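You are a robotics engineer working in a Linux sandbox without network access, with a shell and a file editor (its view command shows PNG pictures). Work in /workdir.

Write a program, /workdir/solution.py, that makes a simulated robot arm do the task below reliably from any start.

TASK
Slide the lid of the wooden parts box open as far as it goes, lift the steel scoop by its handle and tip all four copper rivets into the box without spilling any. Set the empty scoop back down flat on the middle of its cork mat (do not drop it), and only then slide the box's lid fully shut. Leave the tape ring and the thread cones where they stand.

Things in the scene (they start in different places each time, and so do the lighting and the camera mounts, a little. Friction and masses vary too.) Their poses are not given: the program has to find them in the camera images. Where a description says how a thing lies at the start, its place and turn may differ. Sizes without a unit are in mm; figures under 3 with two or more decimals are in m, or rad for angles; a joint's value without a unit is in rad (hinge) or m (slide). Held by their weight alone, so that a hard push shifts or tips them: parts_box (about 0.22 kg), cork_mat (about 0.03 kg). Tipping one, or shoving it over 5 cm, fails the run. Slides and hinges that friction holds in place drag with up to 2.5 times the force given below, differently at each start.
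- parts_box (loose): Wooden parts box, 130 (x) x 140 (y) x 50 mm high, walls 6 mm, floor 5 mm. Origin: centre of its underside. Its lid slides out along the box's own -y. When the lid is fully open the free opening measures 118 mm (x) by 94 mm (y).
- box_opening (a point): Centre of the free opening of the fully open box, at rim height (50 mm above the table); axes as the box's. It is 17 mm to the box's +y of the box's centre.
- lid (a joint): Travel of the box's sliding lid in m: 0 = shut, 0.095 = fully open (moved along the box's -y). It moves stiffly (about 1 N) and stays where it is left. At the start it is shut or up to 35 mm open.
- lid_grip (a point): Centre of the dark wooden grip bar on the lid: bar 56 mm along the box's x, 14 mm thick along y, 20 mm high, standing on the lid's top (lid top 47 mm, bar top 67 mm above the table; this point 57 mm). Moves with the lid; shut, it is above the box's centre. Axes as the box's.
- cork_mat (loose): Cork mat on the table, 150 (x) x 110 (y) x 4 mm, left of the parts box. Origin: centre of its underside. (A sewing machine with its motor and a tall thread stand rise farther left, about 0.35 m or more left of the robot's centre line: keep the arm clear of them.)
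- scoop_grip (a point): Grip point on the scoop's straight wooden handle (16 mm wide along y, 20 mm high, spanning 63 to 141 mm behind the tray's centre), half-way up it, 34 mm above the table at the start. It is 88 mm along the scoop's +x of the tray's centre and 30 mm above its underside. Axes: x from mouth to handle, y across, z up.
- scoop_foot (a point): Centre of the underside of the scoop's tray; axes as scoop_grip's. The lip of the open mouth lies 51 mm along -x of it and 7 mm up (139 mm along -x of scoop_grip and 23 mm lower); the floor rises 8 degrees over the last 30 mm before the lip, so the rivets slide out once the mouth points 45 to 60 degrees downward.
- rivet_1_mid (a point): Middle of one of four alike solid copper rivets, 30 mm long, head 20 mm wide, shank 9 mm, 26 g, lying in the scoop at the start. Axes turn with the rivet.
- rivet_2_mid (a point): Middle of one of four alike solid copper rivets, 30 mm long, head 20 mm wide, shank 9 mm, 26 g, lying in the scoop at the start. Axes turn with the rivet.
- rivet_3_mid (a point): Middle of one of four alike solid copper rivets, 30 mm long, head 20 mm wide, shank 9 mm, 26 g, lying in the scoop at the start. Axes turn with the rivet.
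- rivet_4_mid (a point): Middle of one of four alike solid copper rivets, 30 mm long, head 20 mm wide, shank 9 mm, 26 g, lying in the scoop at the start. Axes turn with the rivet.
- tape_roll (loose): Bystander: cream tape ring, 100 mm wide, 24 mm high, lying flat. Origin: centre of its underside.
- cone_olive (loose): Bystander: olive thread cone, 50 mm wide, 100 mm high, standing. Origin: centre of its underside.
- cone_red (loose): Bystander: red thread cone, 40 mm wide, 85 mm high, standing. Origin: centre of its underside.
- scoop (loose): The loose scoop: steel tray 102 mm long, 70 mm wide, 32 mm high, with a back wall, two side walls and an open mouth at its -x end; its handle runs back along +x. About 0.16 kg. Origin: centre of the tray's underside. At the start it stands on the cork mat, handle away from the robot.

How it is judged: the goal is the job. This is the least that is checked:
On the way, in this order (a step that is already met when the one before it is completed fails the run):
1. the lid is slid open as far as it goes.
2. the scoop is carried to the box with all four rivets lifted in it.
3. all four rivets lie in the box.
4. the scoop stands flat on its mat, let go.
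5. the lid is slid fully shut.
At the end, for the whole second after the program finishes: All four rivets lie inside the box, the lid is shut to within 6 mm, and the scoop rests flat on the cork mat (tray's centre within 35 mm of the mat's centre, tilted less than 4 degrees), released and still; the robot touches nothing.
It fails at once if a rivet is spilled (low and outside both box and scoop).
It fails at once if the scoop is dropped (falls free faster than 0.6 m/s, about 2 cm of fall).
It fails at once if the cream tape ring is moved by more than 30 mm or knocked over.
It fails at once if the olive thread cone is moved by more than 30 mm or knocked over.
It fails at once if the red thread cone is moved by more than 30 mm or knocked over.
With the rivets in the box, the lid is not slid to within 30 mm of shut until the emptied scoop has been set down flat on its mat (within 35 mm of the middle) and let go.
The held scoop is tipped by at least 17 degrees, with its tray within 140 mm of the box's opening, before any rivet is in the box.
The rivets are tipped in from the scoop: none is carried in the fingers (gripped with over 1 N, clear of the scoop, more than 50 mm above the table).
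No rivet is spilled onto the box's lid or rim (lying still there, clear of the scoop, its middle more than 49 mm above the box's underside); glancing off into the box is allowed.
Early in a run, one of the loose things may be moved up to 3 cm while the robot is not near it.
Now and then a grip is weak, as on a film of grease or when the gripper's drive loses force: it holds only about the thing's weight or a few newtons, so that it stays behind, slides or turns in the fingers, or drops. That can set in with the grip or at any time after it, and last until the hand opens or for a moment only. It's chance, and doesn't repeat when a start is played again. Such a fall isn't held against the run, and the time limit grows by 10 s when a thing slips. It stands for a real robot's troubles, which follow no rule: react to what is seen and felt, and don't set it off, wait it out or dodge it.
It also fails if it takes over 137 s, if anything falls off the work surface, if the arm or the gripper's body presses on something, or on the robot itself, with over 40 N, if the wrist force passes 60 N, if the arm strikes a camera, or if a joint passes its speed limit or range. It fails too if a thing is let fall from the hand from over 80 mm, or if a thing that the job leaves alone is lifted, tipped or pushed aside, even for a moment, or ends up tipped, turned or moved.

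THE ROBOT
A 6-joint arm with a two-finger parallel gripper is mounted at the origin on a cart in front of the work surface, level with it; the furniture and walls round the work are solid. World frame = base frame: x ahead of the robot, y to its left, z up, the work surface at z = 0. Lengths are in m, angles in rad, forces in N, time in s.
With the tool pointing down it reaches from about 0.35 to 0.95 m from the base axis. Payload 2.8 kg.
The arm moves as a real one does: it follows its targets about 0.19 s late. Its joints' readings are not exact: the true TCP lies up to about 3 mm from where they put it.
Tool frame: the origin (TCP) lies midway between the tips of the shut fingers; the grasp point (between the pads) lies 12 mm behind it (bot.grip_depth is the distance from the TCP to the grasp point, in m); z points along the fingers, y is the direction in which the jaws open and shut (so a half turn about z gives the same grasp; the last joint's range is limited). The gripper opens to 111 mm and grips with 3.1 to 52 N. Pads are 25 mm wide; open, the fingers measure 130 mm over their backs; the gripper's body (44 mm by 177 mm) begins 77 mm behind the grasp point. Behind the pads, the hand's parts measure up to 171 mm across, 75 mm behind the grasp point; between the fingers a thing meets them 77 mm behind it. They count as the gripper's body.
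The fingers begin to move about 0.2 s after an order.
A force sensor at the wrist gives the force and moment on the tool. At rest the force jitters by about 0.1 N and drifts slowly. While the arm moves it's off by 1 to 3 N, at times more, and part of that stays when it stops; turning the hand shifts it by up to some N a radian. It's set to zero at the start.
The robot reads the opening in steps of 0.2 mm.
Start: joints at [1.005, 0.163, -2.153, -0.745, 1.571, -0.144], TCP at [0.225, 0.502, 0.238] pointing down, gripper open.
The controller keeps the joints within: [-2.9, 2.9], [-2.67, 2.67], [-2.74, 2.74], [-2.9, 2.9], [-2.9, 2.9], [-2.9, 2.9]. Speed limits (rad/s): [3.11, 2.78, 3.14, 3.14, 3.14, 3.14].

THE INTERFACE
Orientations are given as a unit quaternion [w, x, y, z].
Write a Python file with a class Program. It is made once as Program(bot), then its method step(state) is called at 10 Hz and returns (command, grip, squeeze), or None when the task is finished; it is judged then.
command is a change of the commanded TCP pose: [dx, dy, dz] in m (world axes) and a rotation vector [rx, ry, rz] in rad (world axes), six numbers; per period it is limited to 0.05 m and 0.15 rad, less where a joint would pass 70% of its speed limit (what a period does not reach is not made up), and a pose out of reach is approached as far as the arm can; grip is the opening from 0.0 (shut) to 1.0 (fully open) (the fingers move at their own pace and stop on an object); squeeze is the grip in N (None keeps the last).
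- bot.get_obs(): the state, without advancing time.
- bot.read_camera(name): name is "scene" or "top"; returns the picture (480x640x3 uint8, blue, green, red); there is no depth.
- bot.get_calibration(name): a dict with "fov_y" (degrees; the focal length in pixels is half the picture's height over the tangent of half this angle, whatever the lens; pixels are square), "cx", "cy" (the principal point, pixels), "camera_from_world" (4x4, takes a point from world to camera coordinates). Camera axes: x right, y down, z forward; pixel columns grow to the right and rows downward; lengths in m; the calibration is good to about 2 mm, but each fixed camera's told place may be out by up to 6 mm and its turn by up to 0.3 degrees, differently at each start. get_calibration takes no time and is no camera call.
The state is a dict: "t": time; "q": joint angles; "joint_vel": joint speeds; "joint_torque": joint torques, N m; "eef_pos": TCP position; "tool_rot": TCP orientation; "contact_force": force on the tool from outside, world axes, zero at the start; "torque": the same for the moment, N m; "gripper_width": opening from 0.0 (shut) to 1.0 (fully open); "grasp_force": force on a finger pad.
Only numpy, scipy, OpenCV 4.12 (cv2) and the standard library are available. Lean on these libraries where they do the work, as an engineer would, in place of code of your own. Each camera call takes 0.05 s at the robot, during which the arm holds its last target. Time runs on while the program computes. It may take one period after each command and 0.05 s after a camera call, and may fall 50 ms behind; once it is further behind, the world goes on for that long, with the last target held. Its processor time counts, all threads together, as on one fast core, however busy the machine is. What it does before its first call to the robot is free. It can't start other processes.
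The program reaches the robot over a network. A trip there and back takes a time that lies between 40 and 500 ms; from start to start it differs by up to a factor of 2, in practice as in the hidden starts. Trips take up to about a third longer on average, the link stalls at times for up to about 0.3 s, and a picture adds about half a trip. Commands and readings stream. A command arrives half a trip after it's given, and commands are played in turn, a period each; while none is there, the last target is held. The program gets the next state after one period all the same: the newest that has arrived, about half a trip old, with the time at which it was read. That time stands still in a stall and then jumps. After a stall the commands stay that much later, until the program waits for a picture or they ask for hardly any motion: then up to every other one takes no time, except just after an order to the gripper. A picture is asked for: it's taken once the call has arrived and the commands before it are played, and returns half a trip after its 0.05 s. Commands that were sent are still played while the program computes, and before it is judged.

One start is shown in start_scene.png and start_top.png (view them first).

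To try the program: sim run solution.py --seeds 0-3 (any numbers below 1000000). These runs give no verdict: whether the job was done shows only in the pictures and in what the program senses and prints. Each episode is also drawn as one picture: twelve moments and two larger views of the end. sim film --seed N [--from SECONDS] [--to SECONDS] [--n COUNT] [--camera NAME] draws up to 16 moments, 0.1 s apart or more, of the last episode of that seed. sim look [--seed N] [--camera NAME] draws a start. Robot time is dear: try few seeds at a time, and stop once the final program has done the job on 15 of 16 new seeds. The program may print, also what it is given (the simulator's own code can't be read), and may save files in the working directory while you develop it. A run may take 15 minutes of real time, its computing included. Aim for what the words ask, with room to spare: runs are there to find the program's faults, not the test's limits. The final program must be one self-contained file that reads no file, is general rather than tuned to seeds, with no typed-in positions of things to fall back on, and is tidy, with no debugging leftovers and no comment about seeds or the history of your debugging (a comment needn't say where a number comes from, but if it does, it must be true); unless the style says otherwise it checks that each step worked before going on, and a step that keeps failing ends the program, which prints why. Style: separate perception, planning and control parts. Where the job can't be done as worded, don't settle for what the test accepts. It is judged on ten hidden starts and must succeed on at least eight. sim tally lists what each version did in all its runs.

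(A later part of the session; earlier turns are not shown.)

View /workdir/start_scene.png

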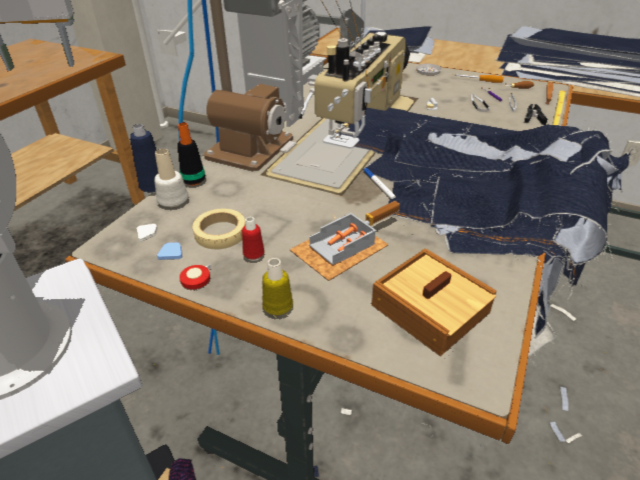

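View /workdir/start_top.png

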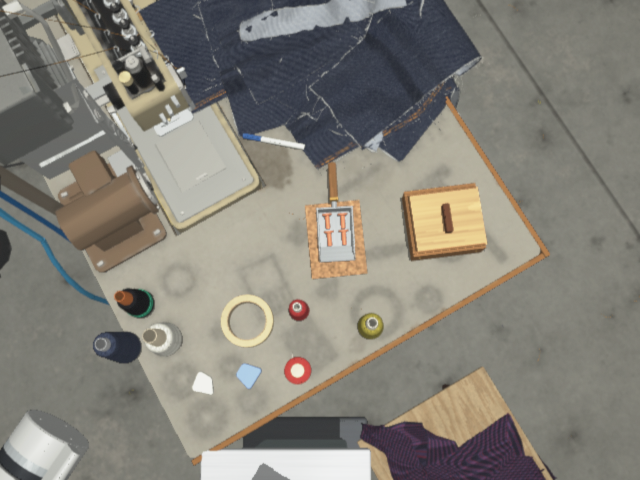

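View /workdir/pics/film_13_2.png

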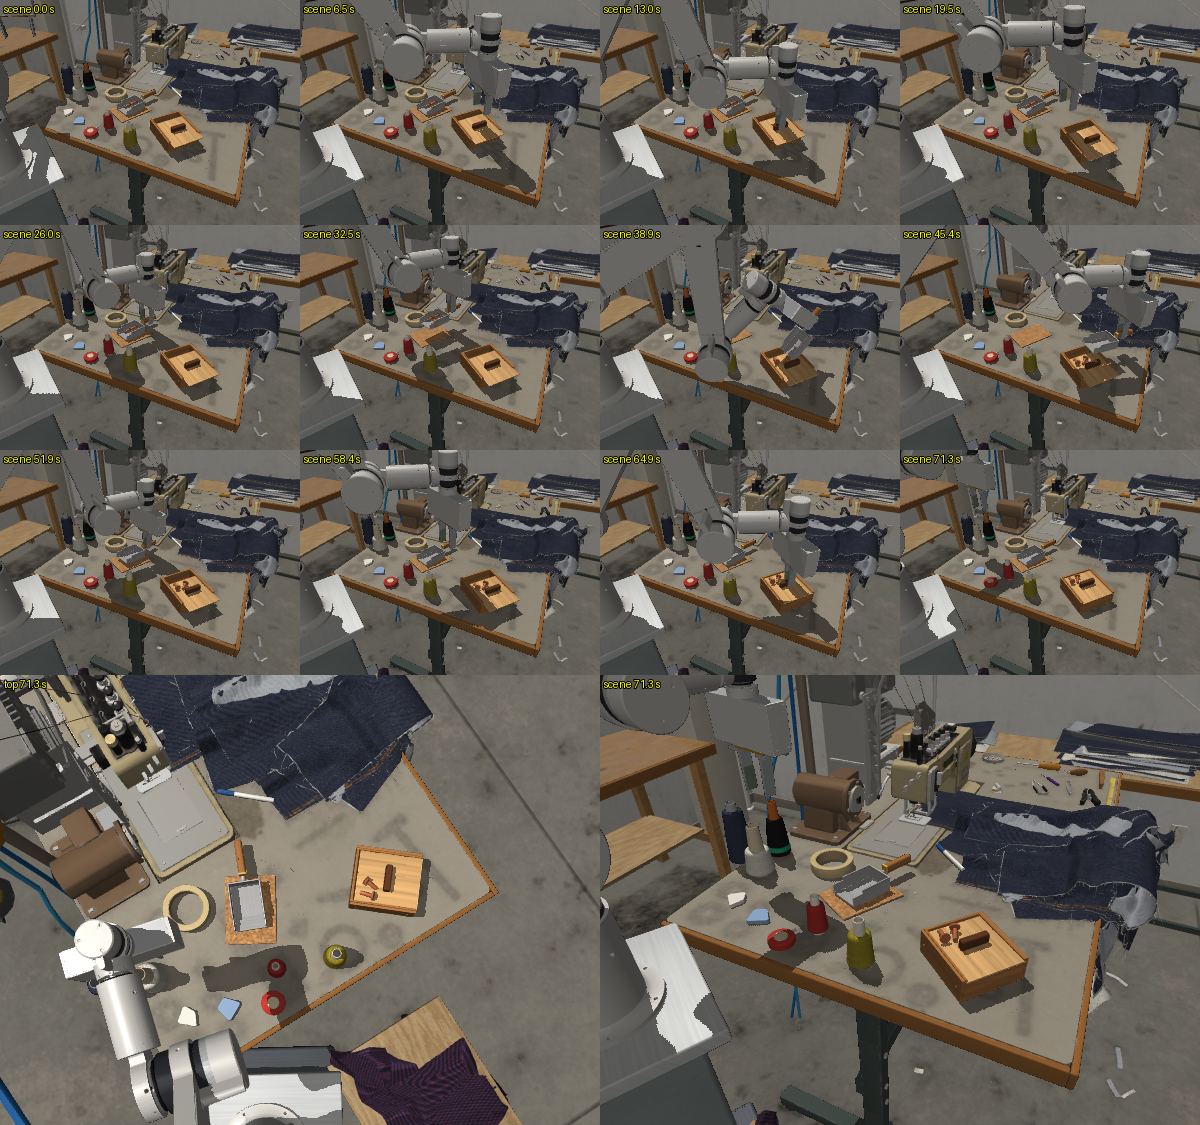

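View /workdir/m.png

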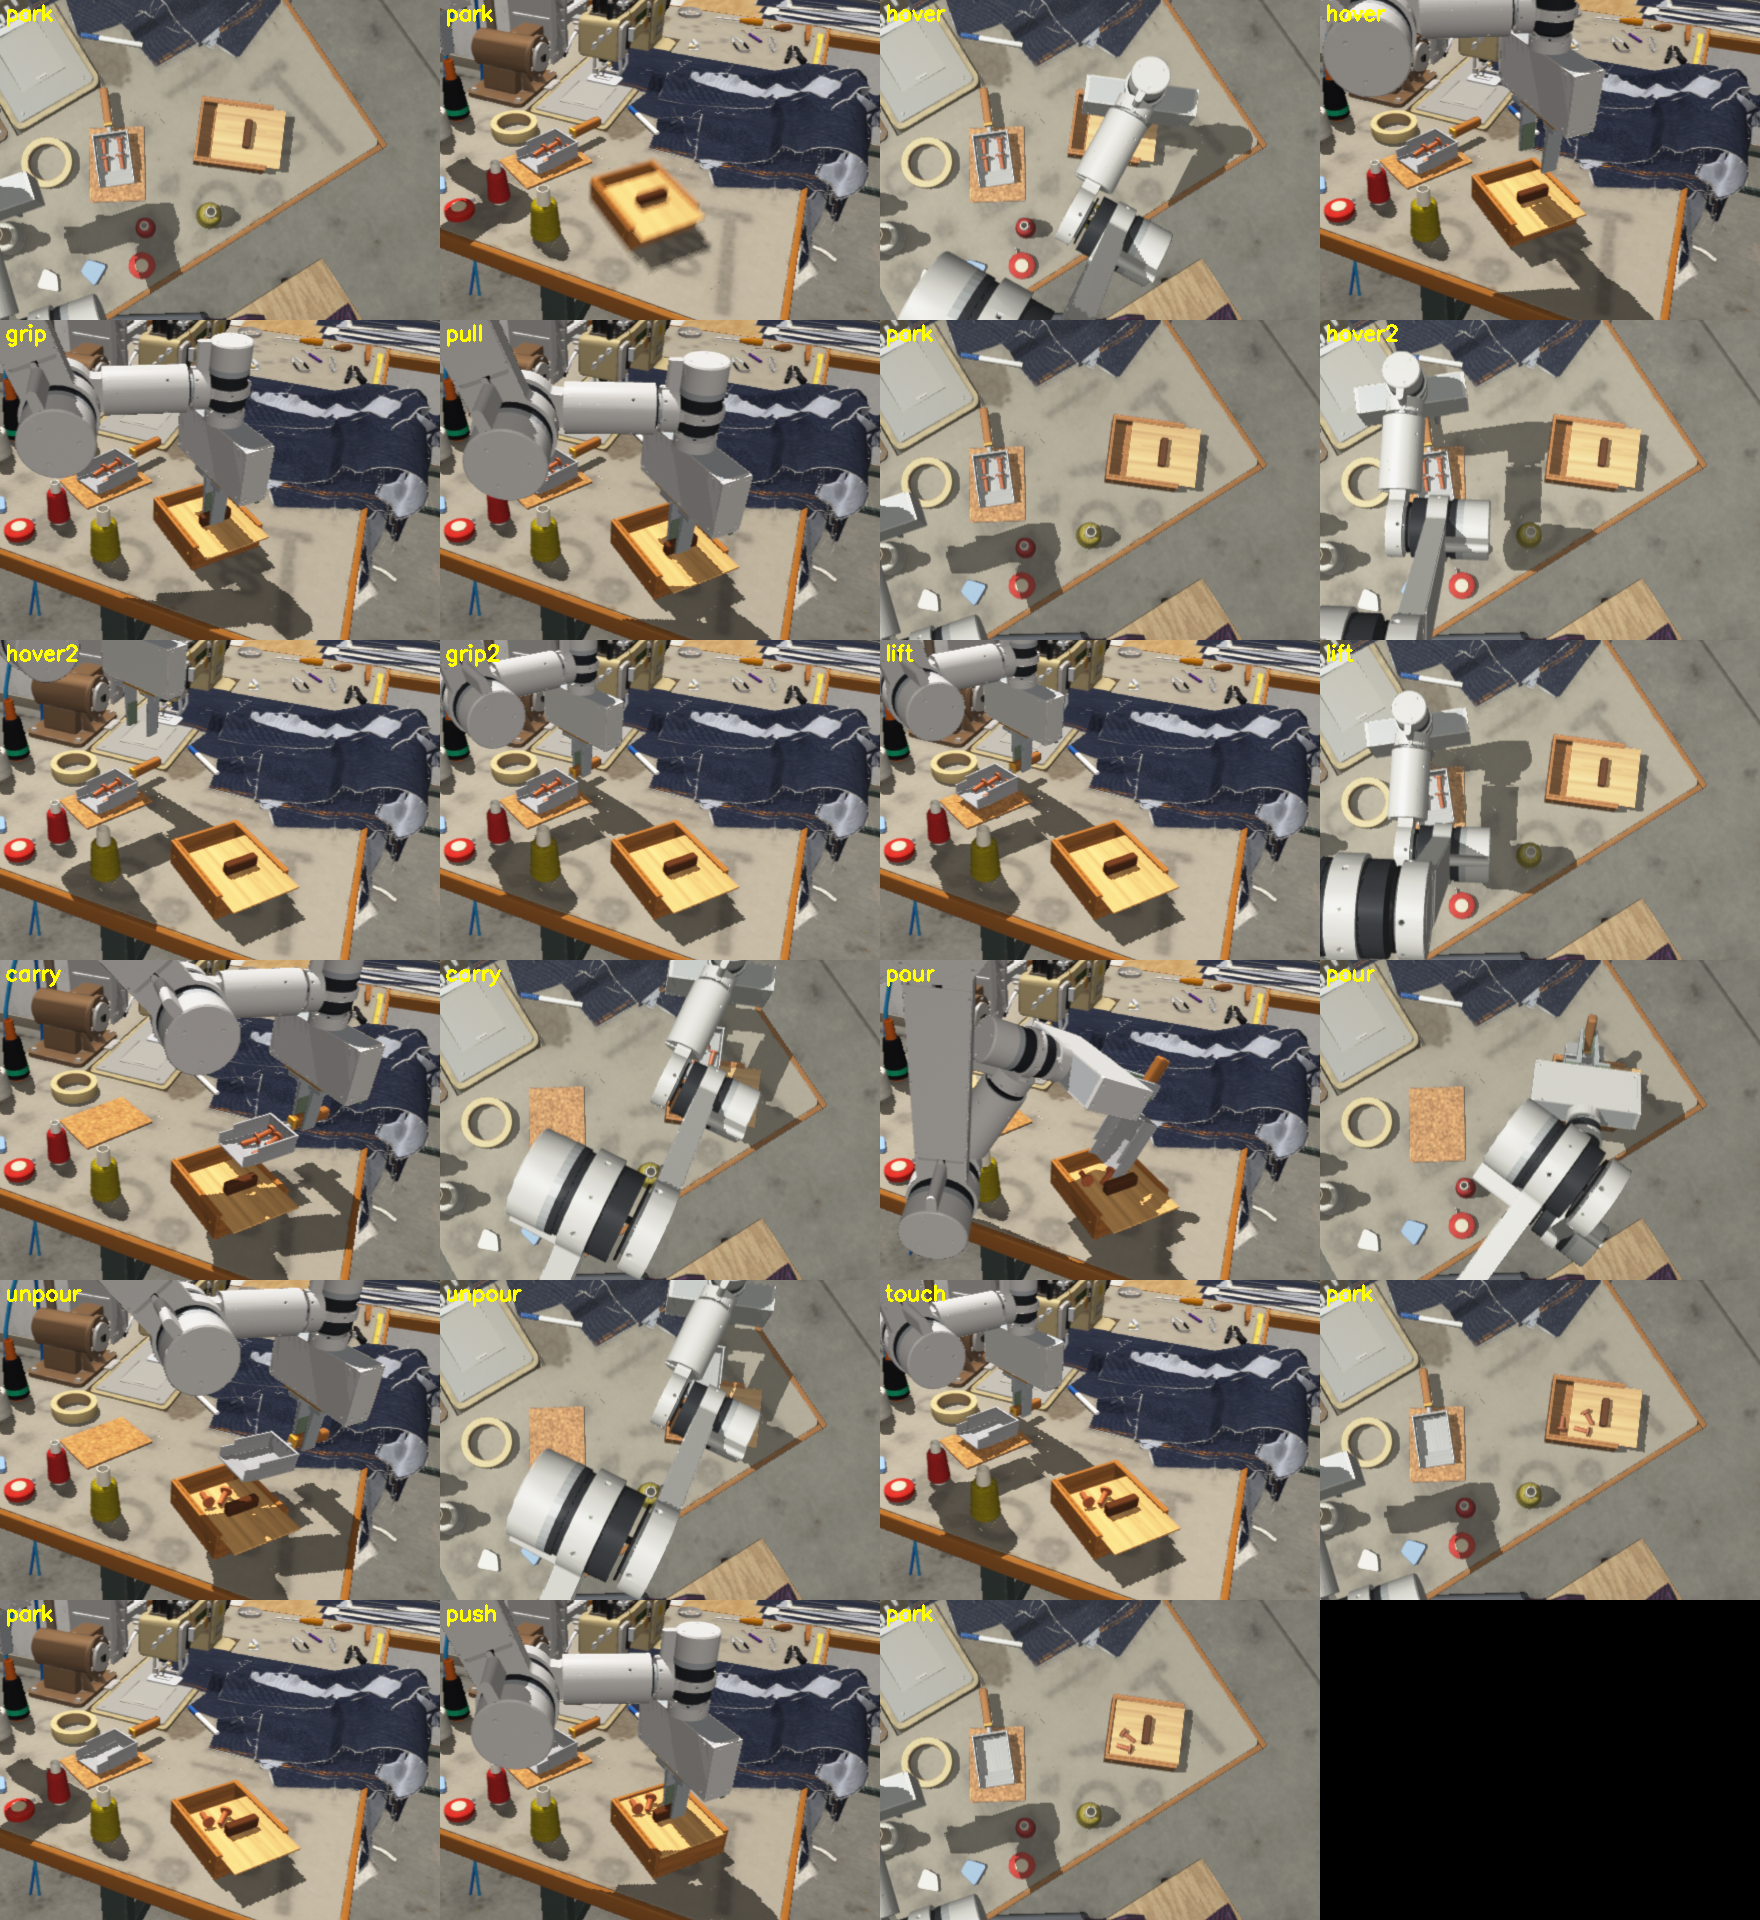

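```bash
cd /workdir; python3 - <<'E'
import pickle,numpy as np,cv2
from scipy.spatial.transform import Rotation as R
from scipy.optimize import least_squares
log,pics=pickle.load(open('data/exp1.pkl','rb'))
np.set_printoptions(precision=4,suppress=True,linewidth=200)
for ph,st,c in log:
    if 61.3<st['t']<66.8:
        r=(R.from_quat(st['tool_rot'],scalar_first=True)*R.from_matrix(c[:3,:3]).inv()).as_rotvec()
        print(ph,round(st['t'],2),st['eef_pos'],c[:3,3],r,st['contact_force'].round(1),st['joint_torque'].round(1))
ims=[cv2.resize(p[2][200:360,340:540],None,fx=4,fy=4,interpolation=cv2.INTER_CUBIC) for p in pics if p[1]=='scene' and p[0] in('push','pull','grip','unpour')]
cv2.imwrite('m.png',np.vstack([np.hstack(ims[:2]),np.hstack(ims[2:])]))
Q=np.array([s['q'] for _,s,_ in log]);P=np.array([s['eef_pos'] for _,s,_ in log]);T=R.from_quat([s['tool_rot'] for _,s,_ in log],scalar_first=True)
print(Q[[0,100,250,330,370]])
import itertools
for sg in itertools.product((1,-1),repeat=5):
  for o4 in range(4):
   for o5 in range(4):
    M=R.from_euler('z',Q[:,0])*R.from_euler('y',sg[0]*Q[:,1]+sg[1]*Q[:,2]+sg[2]*Q[:,3]+o4*np.pi/2)*R.from_euler('x',sg[3]*Q[:,4]+o5*np.pi/2)*R.from_euler('z',sg[4]*Q[:,5])
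    D=M.inv()*T
    e=(D*D[0].inv()).magnitude().max()
    if e<.02:print(sg,o4,o5,e,D[0].as_rotvec())
E
```

View /workdir/m.png

```text
grip 61.42 [ 0.5465 -0.3072  0.0524] [ 0.5463 -0.3075  0.052 ] [-0.0005 -0.0012  0.0001] [-0.1  0.1  0.2] [-14.6 -12.6  -0.9  -8.3   0.2  -0.7]
grip 61.5 [ 0.5464 -0.3072  0.0524] [ 0.5463 -0.3075  0.052 ] [-0.0005 -0.001  -0.0001] [-0.2 -0.1 -0.2] [-14.6 -12.6  -1.   -8.3   0.3  -0.7]
push 61.62 [ 0.5465 -0.3072  0.0524] [ 0.5463 -0.3073  0.052 ] [-0.0005 -0.0012  0.    ] [-0.1 -0.1  0. ] [-14.6 -12.6  -1.1  -8.2   0.3  -0.7]
push 61.71 [ 0.5465 -0.3072  0.0524] [ 0.5464 -0.3069  0.052 ] [-0.0005 -0.0011 -0.0001] [-0.   0.1  0.1] [-14.6 -12.6  -1.2  -8.2   0.3  -0.7]
push 61.81 [ 0.5465 -0.3072  0.0524] [ 0.5465 -0.3061  0.052 ] [-0.0005 -0.0011 -0.    ] [-0.2  0.2  0.3] [-14.6 -12.6  -1.3  -8.2   0.4  -0.7]
push 61.91 [ 0.5465 -0.3072  0.0524] [ 0.5467 -0.305   0.052 ] [-0.0005 -0.0012 -0.    ] [-0.  -0.1  0.3] [-14.6 -12.6  -1.4  -8.1   0.4  -0.7]
push 62.02 [ 0.5465 -0.3072  0.0524] [ 0.5469 -0.3037  0.052 ] [-0.0005 -0.0011 -0.0001] [-0.2  0.   0.3] [-14.6 -12.6  -1.5  -8.1   0.4  -0.7]
push 62.08 [ 0.5465 -0.3072  0.0524] [ 0.5472 -0.3021  0.052 ] [-0.0005 -0.0011 -0.    ] [ 0.  -0.1 -0.1] [-14.3 -12.7  -1.7  -8.1   0.5  -0.7]
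push 62.2 [ 0.5465 -0.3072  0.0524] [ 0.5476 -0.3003  0.052 ] [-0.0005 -0.0011 -0.    ] [-0.1  0.3  0.2] [-12.7 -13.6  -2.6  -8.2   0.5  -0.6]
push 62.31 [ 0.5463 -0.3071  0.0524] [ 0.5479 -0.2983  0.052 ] [-0.0007 -0.0014  0.    ] [ 0.4 -0.8  2.5] [ -8.8 -15.8  -1.4  -7.6   0.5  -0.2]
push 62.41 [ 0.5462 -0.307   0.0524] [ 0.5483 -0.2962  0.052 ] [-0.0008 -0.0016  0.    ] [ 0.8 -1.4  4.3] [ -2.8 -18.7  -2.4  -7.2   0.6   0.4]
push 62.52 [ 0.5461 -0.3069  0.0523] [ 0.5487 -0.2939  0.052 ] [-0.0011 -0.0018 -0.0015] [ 1.  -1.4  6.2] [  5.2 -22.   -3.2  -6.7   0.6   0.7]
push 62.6 [ 0.5459 -0.3068  0.0523] [ 0.5491 -0.2915  0.052 ] [-0.0013 -0.0021 -0.0028] [ 0.9 -1.5  7.9] [ 10.8 -23.9  -3.8  -6.3   0.6   0.7]
push 62.7 [ 0.5457 -0.3066  0.0523] [ 0.5496 -0.289   0.052 ] [-0.0016 -0.0025 -0.005 ] [ 1.  -2.4  9.7] [ 18.5 -26.4  -4.6  -5.8   0.6   0.8]
push 62.81 [ 0.5459 -0.3056  0.0523] [ 0.55   -0.2865  0.052 ] [-0.0022 -0.003  -0.0062] [-1.4 -2.  14.9] [ 17.2 -29.6  -5.2  -5.2   0.6   0.8]
push 62.89 [ 0.5462 -0.3043  0.0522] [ 0.5505 -0.2841  0.052 ] [-0.0025 -0.0034 -0.0063] [-4.  -1.1 20.6] [ 17.6 -32.2  -5.5  -4.5   0.6   0.8]
push 63.0 [ 0.5469 -0.3023  0.0522] [ 0.5509 -0.2817  0.052 ] [-0.003  -0.004  -0.0063] [-4.7 -0.4 24.5] [ 17.6 -35.8  -6.6  -3.8   0.6   0.9]
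push 63.08 [ 0.5473 -0.3007  0.0521] [ 0.5513 -0.2794  0.052 ] [-0.0033 -0.0044 -0.0063] [-5.3 -1.  28.3] [ 17.6 -38.4  -7.3  -3.3   0.6   0.9]
push 63.2 [ 0.5482 -0.2981  0.0521] [ 0.5517 -0.2772  0.052 ] [-0.0039 -0.0053 -0.0063] [-6.8 -1.3 33.2] [ 17.9 -42.8  -8.5  -2.3   0.6   0.9]
push 63.31 [ 0.5488 -0.2956  0.0522] [ 0.5521 -0.2752  0.052 ] [-0.004  -0.0055 -0.0063] [-5.5 -1.3 30. ] [ 17.7 -39.6  -8.5  -2.5   0.6   0.9]
push 63.39 [ 0.5492 -0.2934  0.0522] [ 0.5524 -0.2734  0.052 ] [-0.0039 -0.0054 -0.0062] [-4.5 -2.1 29.8] [ 17.2 -39.8  -8.4  -2.7   0.6   0.9]
push 63.5 [ 0.5497 -0.2907  0.0521] [ 0.5527 -0.2718  0.052 ] [-0.0038 -0.0053 -0.0063] [-5.5 -2.2 31.2] [ 17.4 -39.9  -8.3  -2.6   0.6   0.9]
push 63.58 [ 0.55   -0.2889  0.0522] [ 0.5529 -0.2705  0.052 ] [-0.0039 -0.0053 -0.0063] [-4.9 -1.3 30.9] [ 17.4 -39.7  -8.2  -2.6   0.6   0.9]
push 63.68 [ 0.5505 -0.2864  0.0522] [ 0.5531 -0.2694  0.052 ] [-0.0038 -0.0053 -0.0062] [-5.4 -1.4 31.3] [ 17.4 -39.5  -8.1  -2.6   0.6   0.9]
push 63.82 [ 0.551  -0.2834  0.0522] [ 0.5532 -0.2687  0.052 ] [-0.0037 -0.0053 -0.0063] [-6.5 -1.2 31.2] [ 17.4 -39.3  -8.   -2.6   0.6   0.9]
push 63.88 [ 0.5512 -0.2821  0.0521] [ 0.5533 -0.2682  0.052 ] [-0.0038 -0.0052 -0.0063] [-6.7 -0.7 31.8] [ 17.4 -39.2  -8.   -2.7   0.6   0.9]
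push 64.01 [ 0.5517 -0.2797  0.0522] [ 0.5533 -0.268   0.052 ] [-0.0037 -0.0052 -0.0063] [-6.6 -1.1 31.6] [ 17.3 -39.   -7.9  -2.7   0.6   0.9]
push 64.12 [ 0.5519 -0.2779  0.0521] [ 0.5533 -0.268   0.052 ] [-0.0037 -0.0051 -0.0062] [-7.5 -1.3 32. ] [ 17.2 -38.9  -7.8  -2.7   0.6   0.9]
push 64.18 [ 0.5522 -0.277   0.0522] [ 0.5533 -0.268   0.052 ] [-0.0037 -0.0053 -0.0062] [-7.7 -0.9 32.4] [ 17.2 -38.8  -7.8  -2.7   0.6   0.9]
push 64.28 [ 0.5524 -0.2759  0.0522] [ 0.5533 -0.268   0.052 ] [-0.0037 -0.0052 -0.0062] [-7.1 -0.7 32.4] [ 17.1 -38.7  -7.7  -2.7   0.6   0.9]
push 64.41 [ 0.5526 -0.2746  0.0521] [ 0.5533 -0.268   0.052 ] [-0.0036 -0.0052 -0.0061] [-7.2 -0.9 31.9] [ 16.9 -39.   -7.9  -2.7   0.6   0.8]
push 64.49 [ 0.5527 -0.2742  0.0521] [ 0.5533 -0.268   0.052 ] [-0.0036 -0.0052 -0.0061] [-7.  -0.9 32.1] [ 16.9 -38.8  -7.8  -2.6   0.6   0.8]
push 64.61 [ 0.5528 -0.2738  0.0522] [ 0.5533 -0.268   0.052 ] [-0.0036 -0.0053 -0.0062] [-7.2 -0.9 32.2] [ 17.  -38.8  -7.8  -2.6   0.6   0.8]
rel 64.69 [ 0.5527 -0.2737  0.0521] [ 0.5533 -0.268   0.052 ] [-0.0036 -0.0052 -0.0062] [-7.1 -0.8 32.1] [ 17.1 -38.8  -7.8  -2.6   0.6   0.8]
rel 65.33 [ 0.5528 -0.2737  0.0522] [ 0.5533 -0.268   0.052 ] [-0.0037 -0.0053 -0.0062] [-7.1 -1.1 32.2] [ 17.2 -38.9  -7.8  -2.6   0.6   0.8]
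rel 65.41 [ 0.5528 -0.2737  0.0521] [ 0.5533 -0.268   0.052 ] [-0.0036 -0.0052 -0.0062] [-7.  -0.8 32.2] [ 17.2 -38.9  -7.8  -2.6   0.6   0.8]
rel 65.54 [ 0.5528 -0.2737  0.0521] [ 0.5533 -0.268   0.052 ] [-0.0036 -0.0052 -0.0062] [-7.  -1.2 32.3] [ 17.2 -38.9  -7.8  -2.6   0.6   0.8]
rel 65.63 [ 0.5528 -0.2737  0.0522] [ 0.5533 -0.268   0.052 ] [-0.0036 -0.0053 -0.0062] [-7.1 -1.  32.3] [ 17.2 -38.9  -7.8  -2.6   0.6   0.8]
rel 65.74 [ 0.5523 -0.2733  0.0515] [ 0.5533 -0.268   0.052 ] [-0.0023 -0.0039 -0.0063] [ 0.8  1.1 -2. ] [ 17.2 -38.9  -5.2  -2.6   0.6   0.8]
rel 65.83 [ 0.551  -0.2723  0.0506] [ 0.5533 -0.268   0.052 ] [-0.0008 -0.0016 -0.0067] [-0.7 -0.1 -0.9] [ 18.4 -43.    0.5  -1.8   0.6   0.7]
rel 65.95 [ 0.5518 -0.2706  0.0506] [ 0.5533 -0.268   0.052 ] [-0.0008 -0.0017 -0.0042] [ 0.8 -0.3 -0.2] [ 15.1 -54.6  -0.3   0.6   0.6   0.9]
rel 66.05 [ 0.552  -0.2688  0.05  ] [ 0.5533 -0.268   0.052 ] [ 0.0007  0.0007 -0.0023] [-0.  -0.1 -0.8] [ 14.3 -64.3  -0.3  -0.4   0.7   0.7]
rel 66.15 [ 0.5524 -0.2679  0.0504] [ 0.5533 -0.2682  0.0553] [ 0.0008  0.0008 -0.0007] [ 0.3  0.  -0.2] [ 14.4 -60.2  -0.3  -0.2   0.7   0.8]
rel 66.21 [ 0.5527 -0.2677  0.0511] [ 0.5533 -0.2685  0.0649] [ 0.0004  0.0001 -0.0002] [ 0.  -0.2 -0.2] [ 14.5 -57.6  -0.3  -0.2   0.7   0.8]
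rel 66.35 [ 0.5531 -0.2676  0.0522] [ 0.5532 -0.269   0.0792] [-0.0003 -0.0009 -0.0003] [-0.2 -0.  -0.1] [ 14.7 -56.5  -0.2  -0.2   0.7   0.7]
rel 66.44 [ 0.5531 -0.2675  0.0523] [ 0.5531 -0.2695  0.096 ] [-0.0002 -0.0009 -0.0002] [-0.3 -0.3 -0.2] [ 14.8 -57.6  -0.2  -0.2   0.8   0.7]
rel 66.55 [ 0.553  -0.2674  0.0522] [ 0.553  -0.2701  0.1128] [ 0.0002 -0.0002 -0.0001] [-0.  -0.2 -0.1] [ 14.8 -66.3   0.1  -0.1   0.8   0.6]
rel 66.62 [ 0.5528 -0.2672  0.053 ] [ 0.5529 -0.2706  0.1271] [ 0.0009  0.0009 -0.0001] [ 0.   0.2 -0.8] [ 14.2 -79.    0.5   0.2   0.8   0.6]
rel 66.73 [ 0.5525 -0.267   0.0581] [ 0.5528 -0.2709  0.1367] [ 0.002   0.0026 -0.0001] [ 0.2 -0.2 -0.6] [ 12.3 -91.1   1.9   0.4   0.8   0.4]
[[ 1.0047  0.1631 -2.1538 -0.7445  1.5708 -0.1444]
 [-0.5334  0.691  -2.15   -1.2754  1.5716 -0.3593]
 [-0.07    0.7344 -2.14   -1.306   1.5709 -0.1889]
 [-0.6662  1.2083 -2.0231 -2.6992  2.0005 -0.2487]
 [-0.4701  0.8088 -1.6478 -0.8782  1.5709 -0.3063]]
(1, -1, 1, 1, 1) 3 1 1.1860705749202746e-15 [-0.  0. -0.]
(1, -1, 1, 1, -1) 3 3 1.2406413478870254e-15 [-3.1416 -0.     -0.    ]
(1, -1, 1, -1, 1) 1 1 9.688690664888046e-16 [-0.     -0.      3.1416]
(1, -1, 1, -1, -1) 1 3 9.705789959367002e-16 [ 0.     -3.1416 -0.    ]
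```

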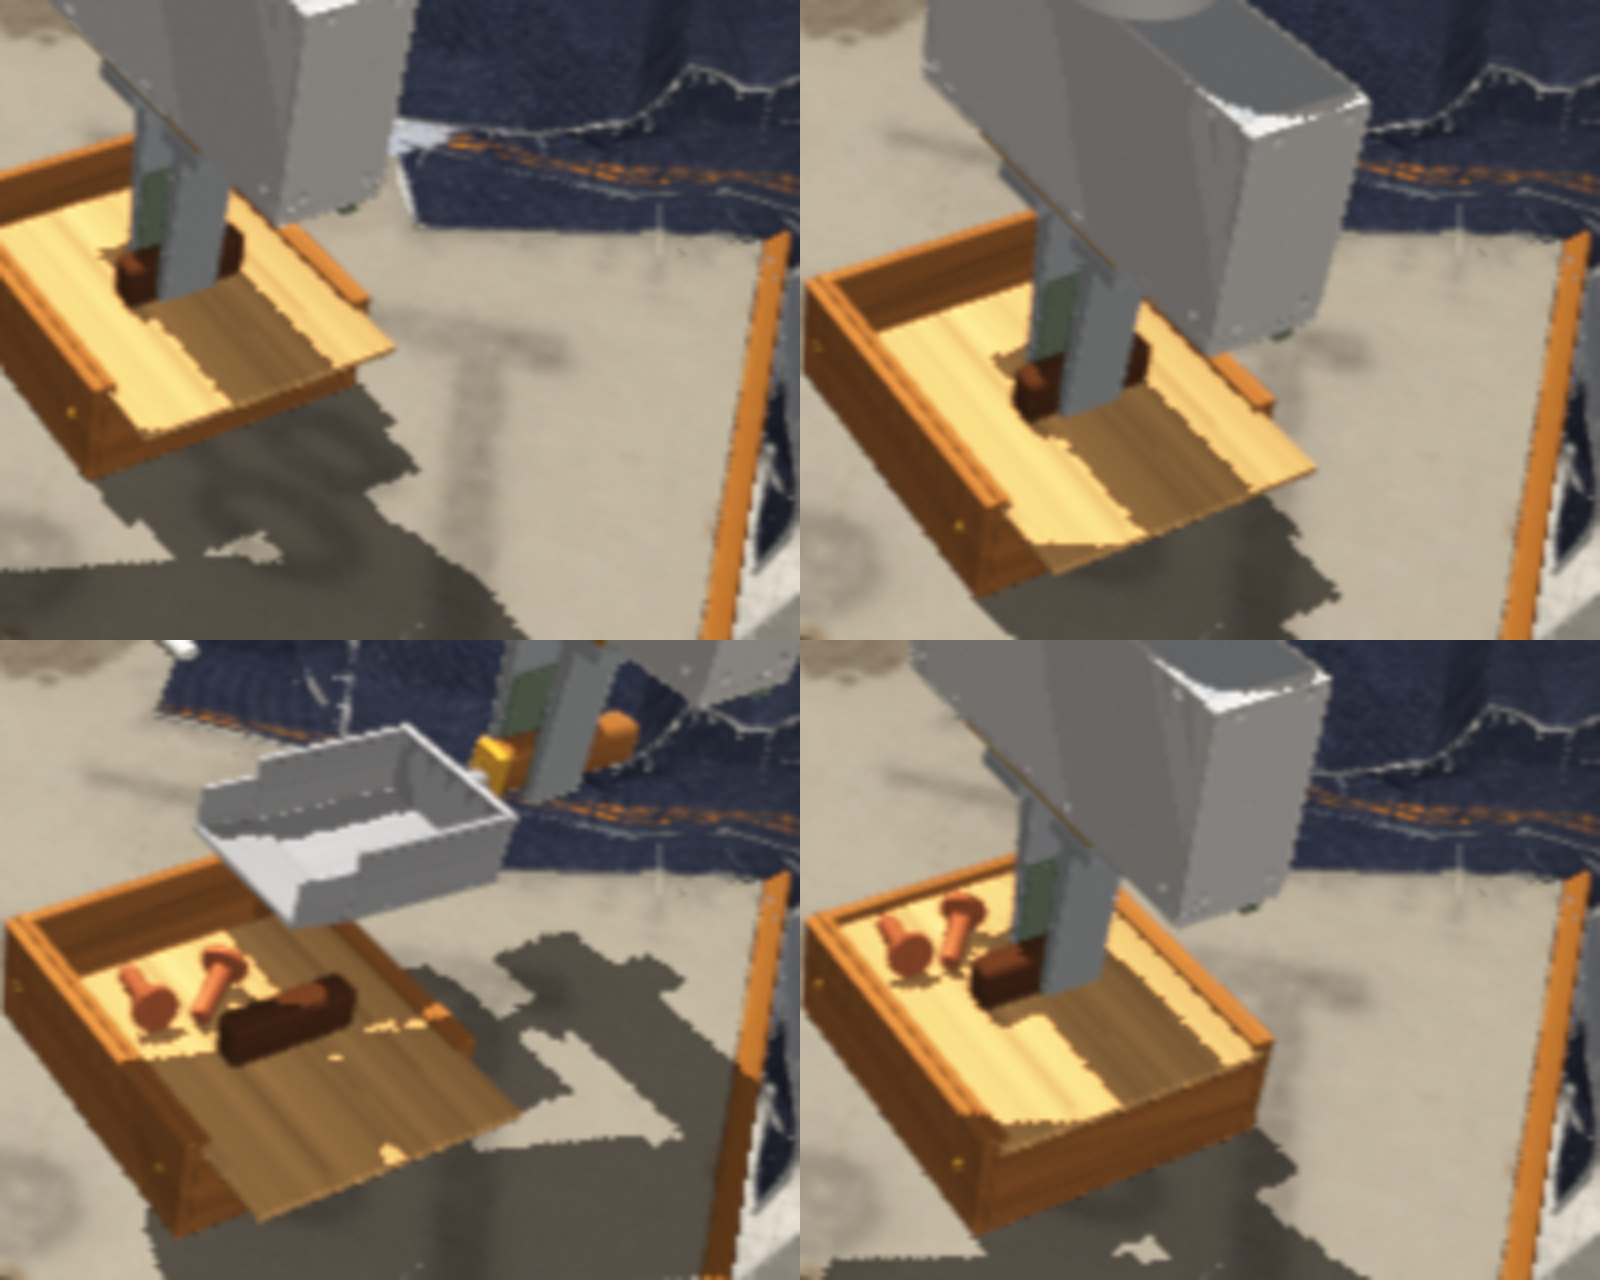

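```bash
cd /workdir; cat > kin.py <<'E'
import pickle,numpy as np
from scipy.spatial.transform import Rotation as R
np.set_printoptions(precision=4,suppress=True,linewidth=200)
log,pics=pickle.load(open('data/exp1.pkl','rb'))
Q=np.array([s['q'] for _,s,_ in log]);P=np.array([s['eef_pos'] for _,s,_ in log])
E=lambda a,v:R.from_euler(a,v)
R1=E('z',Q[:,0]);R2=R1*E('y',Q[:,1]);R3=R2*E('y',-Q[:,2]);R4=R3*E('y',Q[:,3]-np.pi/2);R5=R4*E('x',Q[:,4]+np.pi/2)
cols={'h':np.tile([0,0,1.],(len(Q),1)),'r1':R1.apply([1,0,0]),'side':R1.apply([0,1,0]),'u_z':R2.apply([0,0,1]),'u_x':R2.apply([1,0,0]),'f_z':R3.apply([0,0,1]),'f_x':R3.apply([1,0,0]),'w_x':R4.apply([1,0,0]),'w_z':R4.apply([0,0,1]),'t_z':R5.apply([0,0,1]),'t_y':R5.apply([0,1,0])}
A=np.stack([c.ravel() for c in cols.values()],1);x,res,_,_=np.linalg.lstsq(A,P.ravel(),rcond=None)
print(dict(zip(cols,x.round(4))),res)
E
python3 kin.py
```

```text
{'h': np.float64(0.2974), 'r1': np.float64(0.0), 'side': np.float64(0.0791), 'u_z': np.float64(0.4162), 'u_x': np.float64(-0.0), 'f_z': np.float64(0.3506), 'f_x': np.float64(-0.0), 'w_x': np.float64(0.2192), 'w_z': np.float64(0.0), 't_z': np.float64(0.2319), 't_y': np.float64(0.0)} [0.]
```

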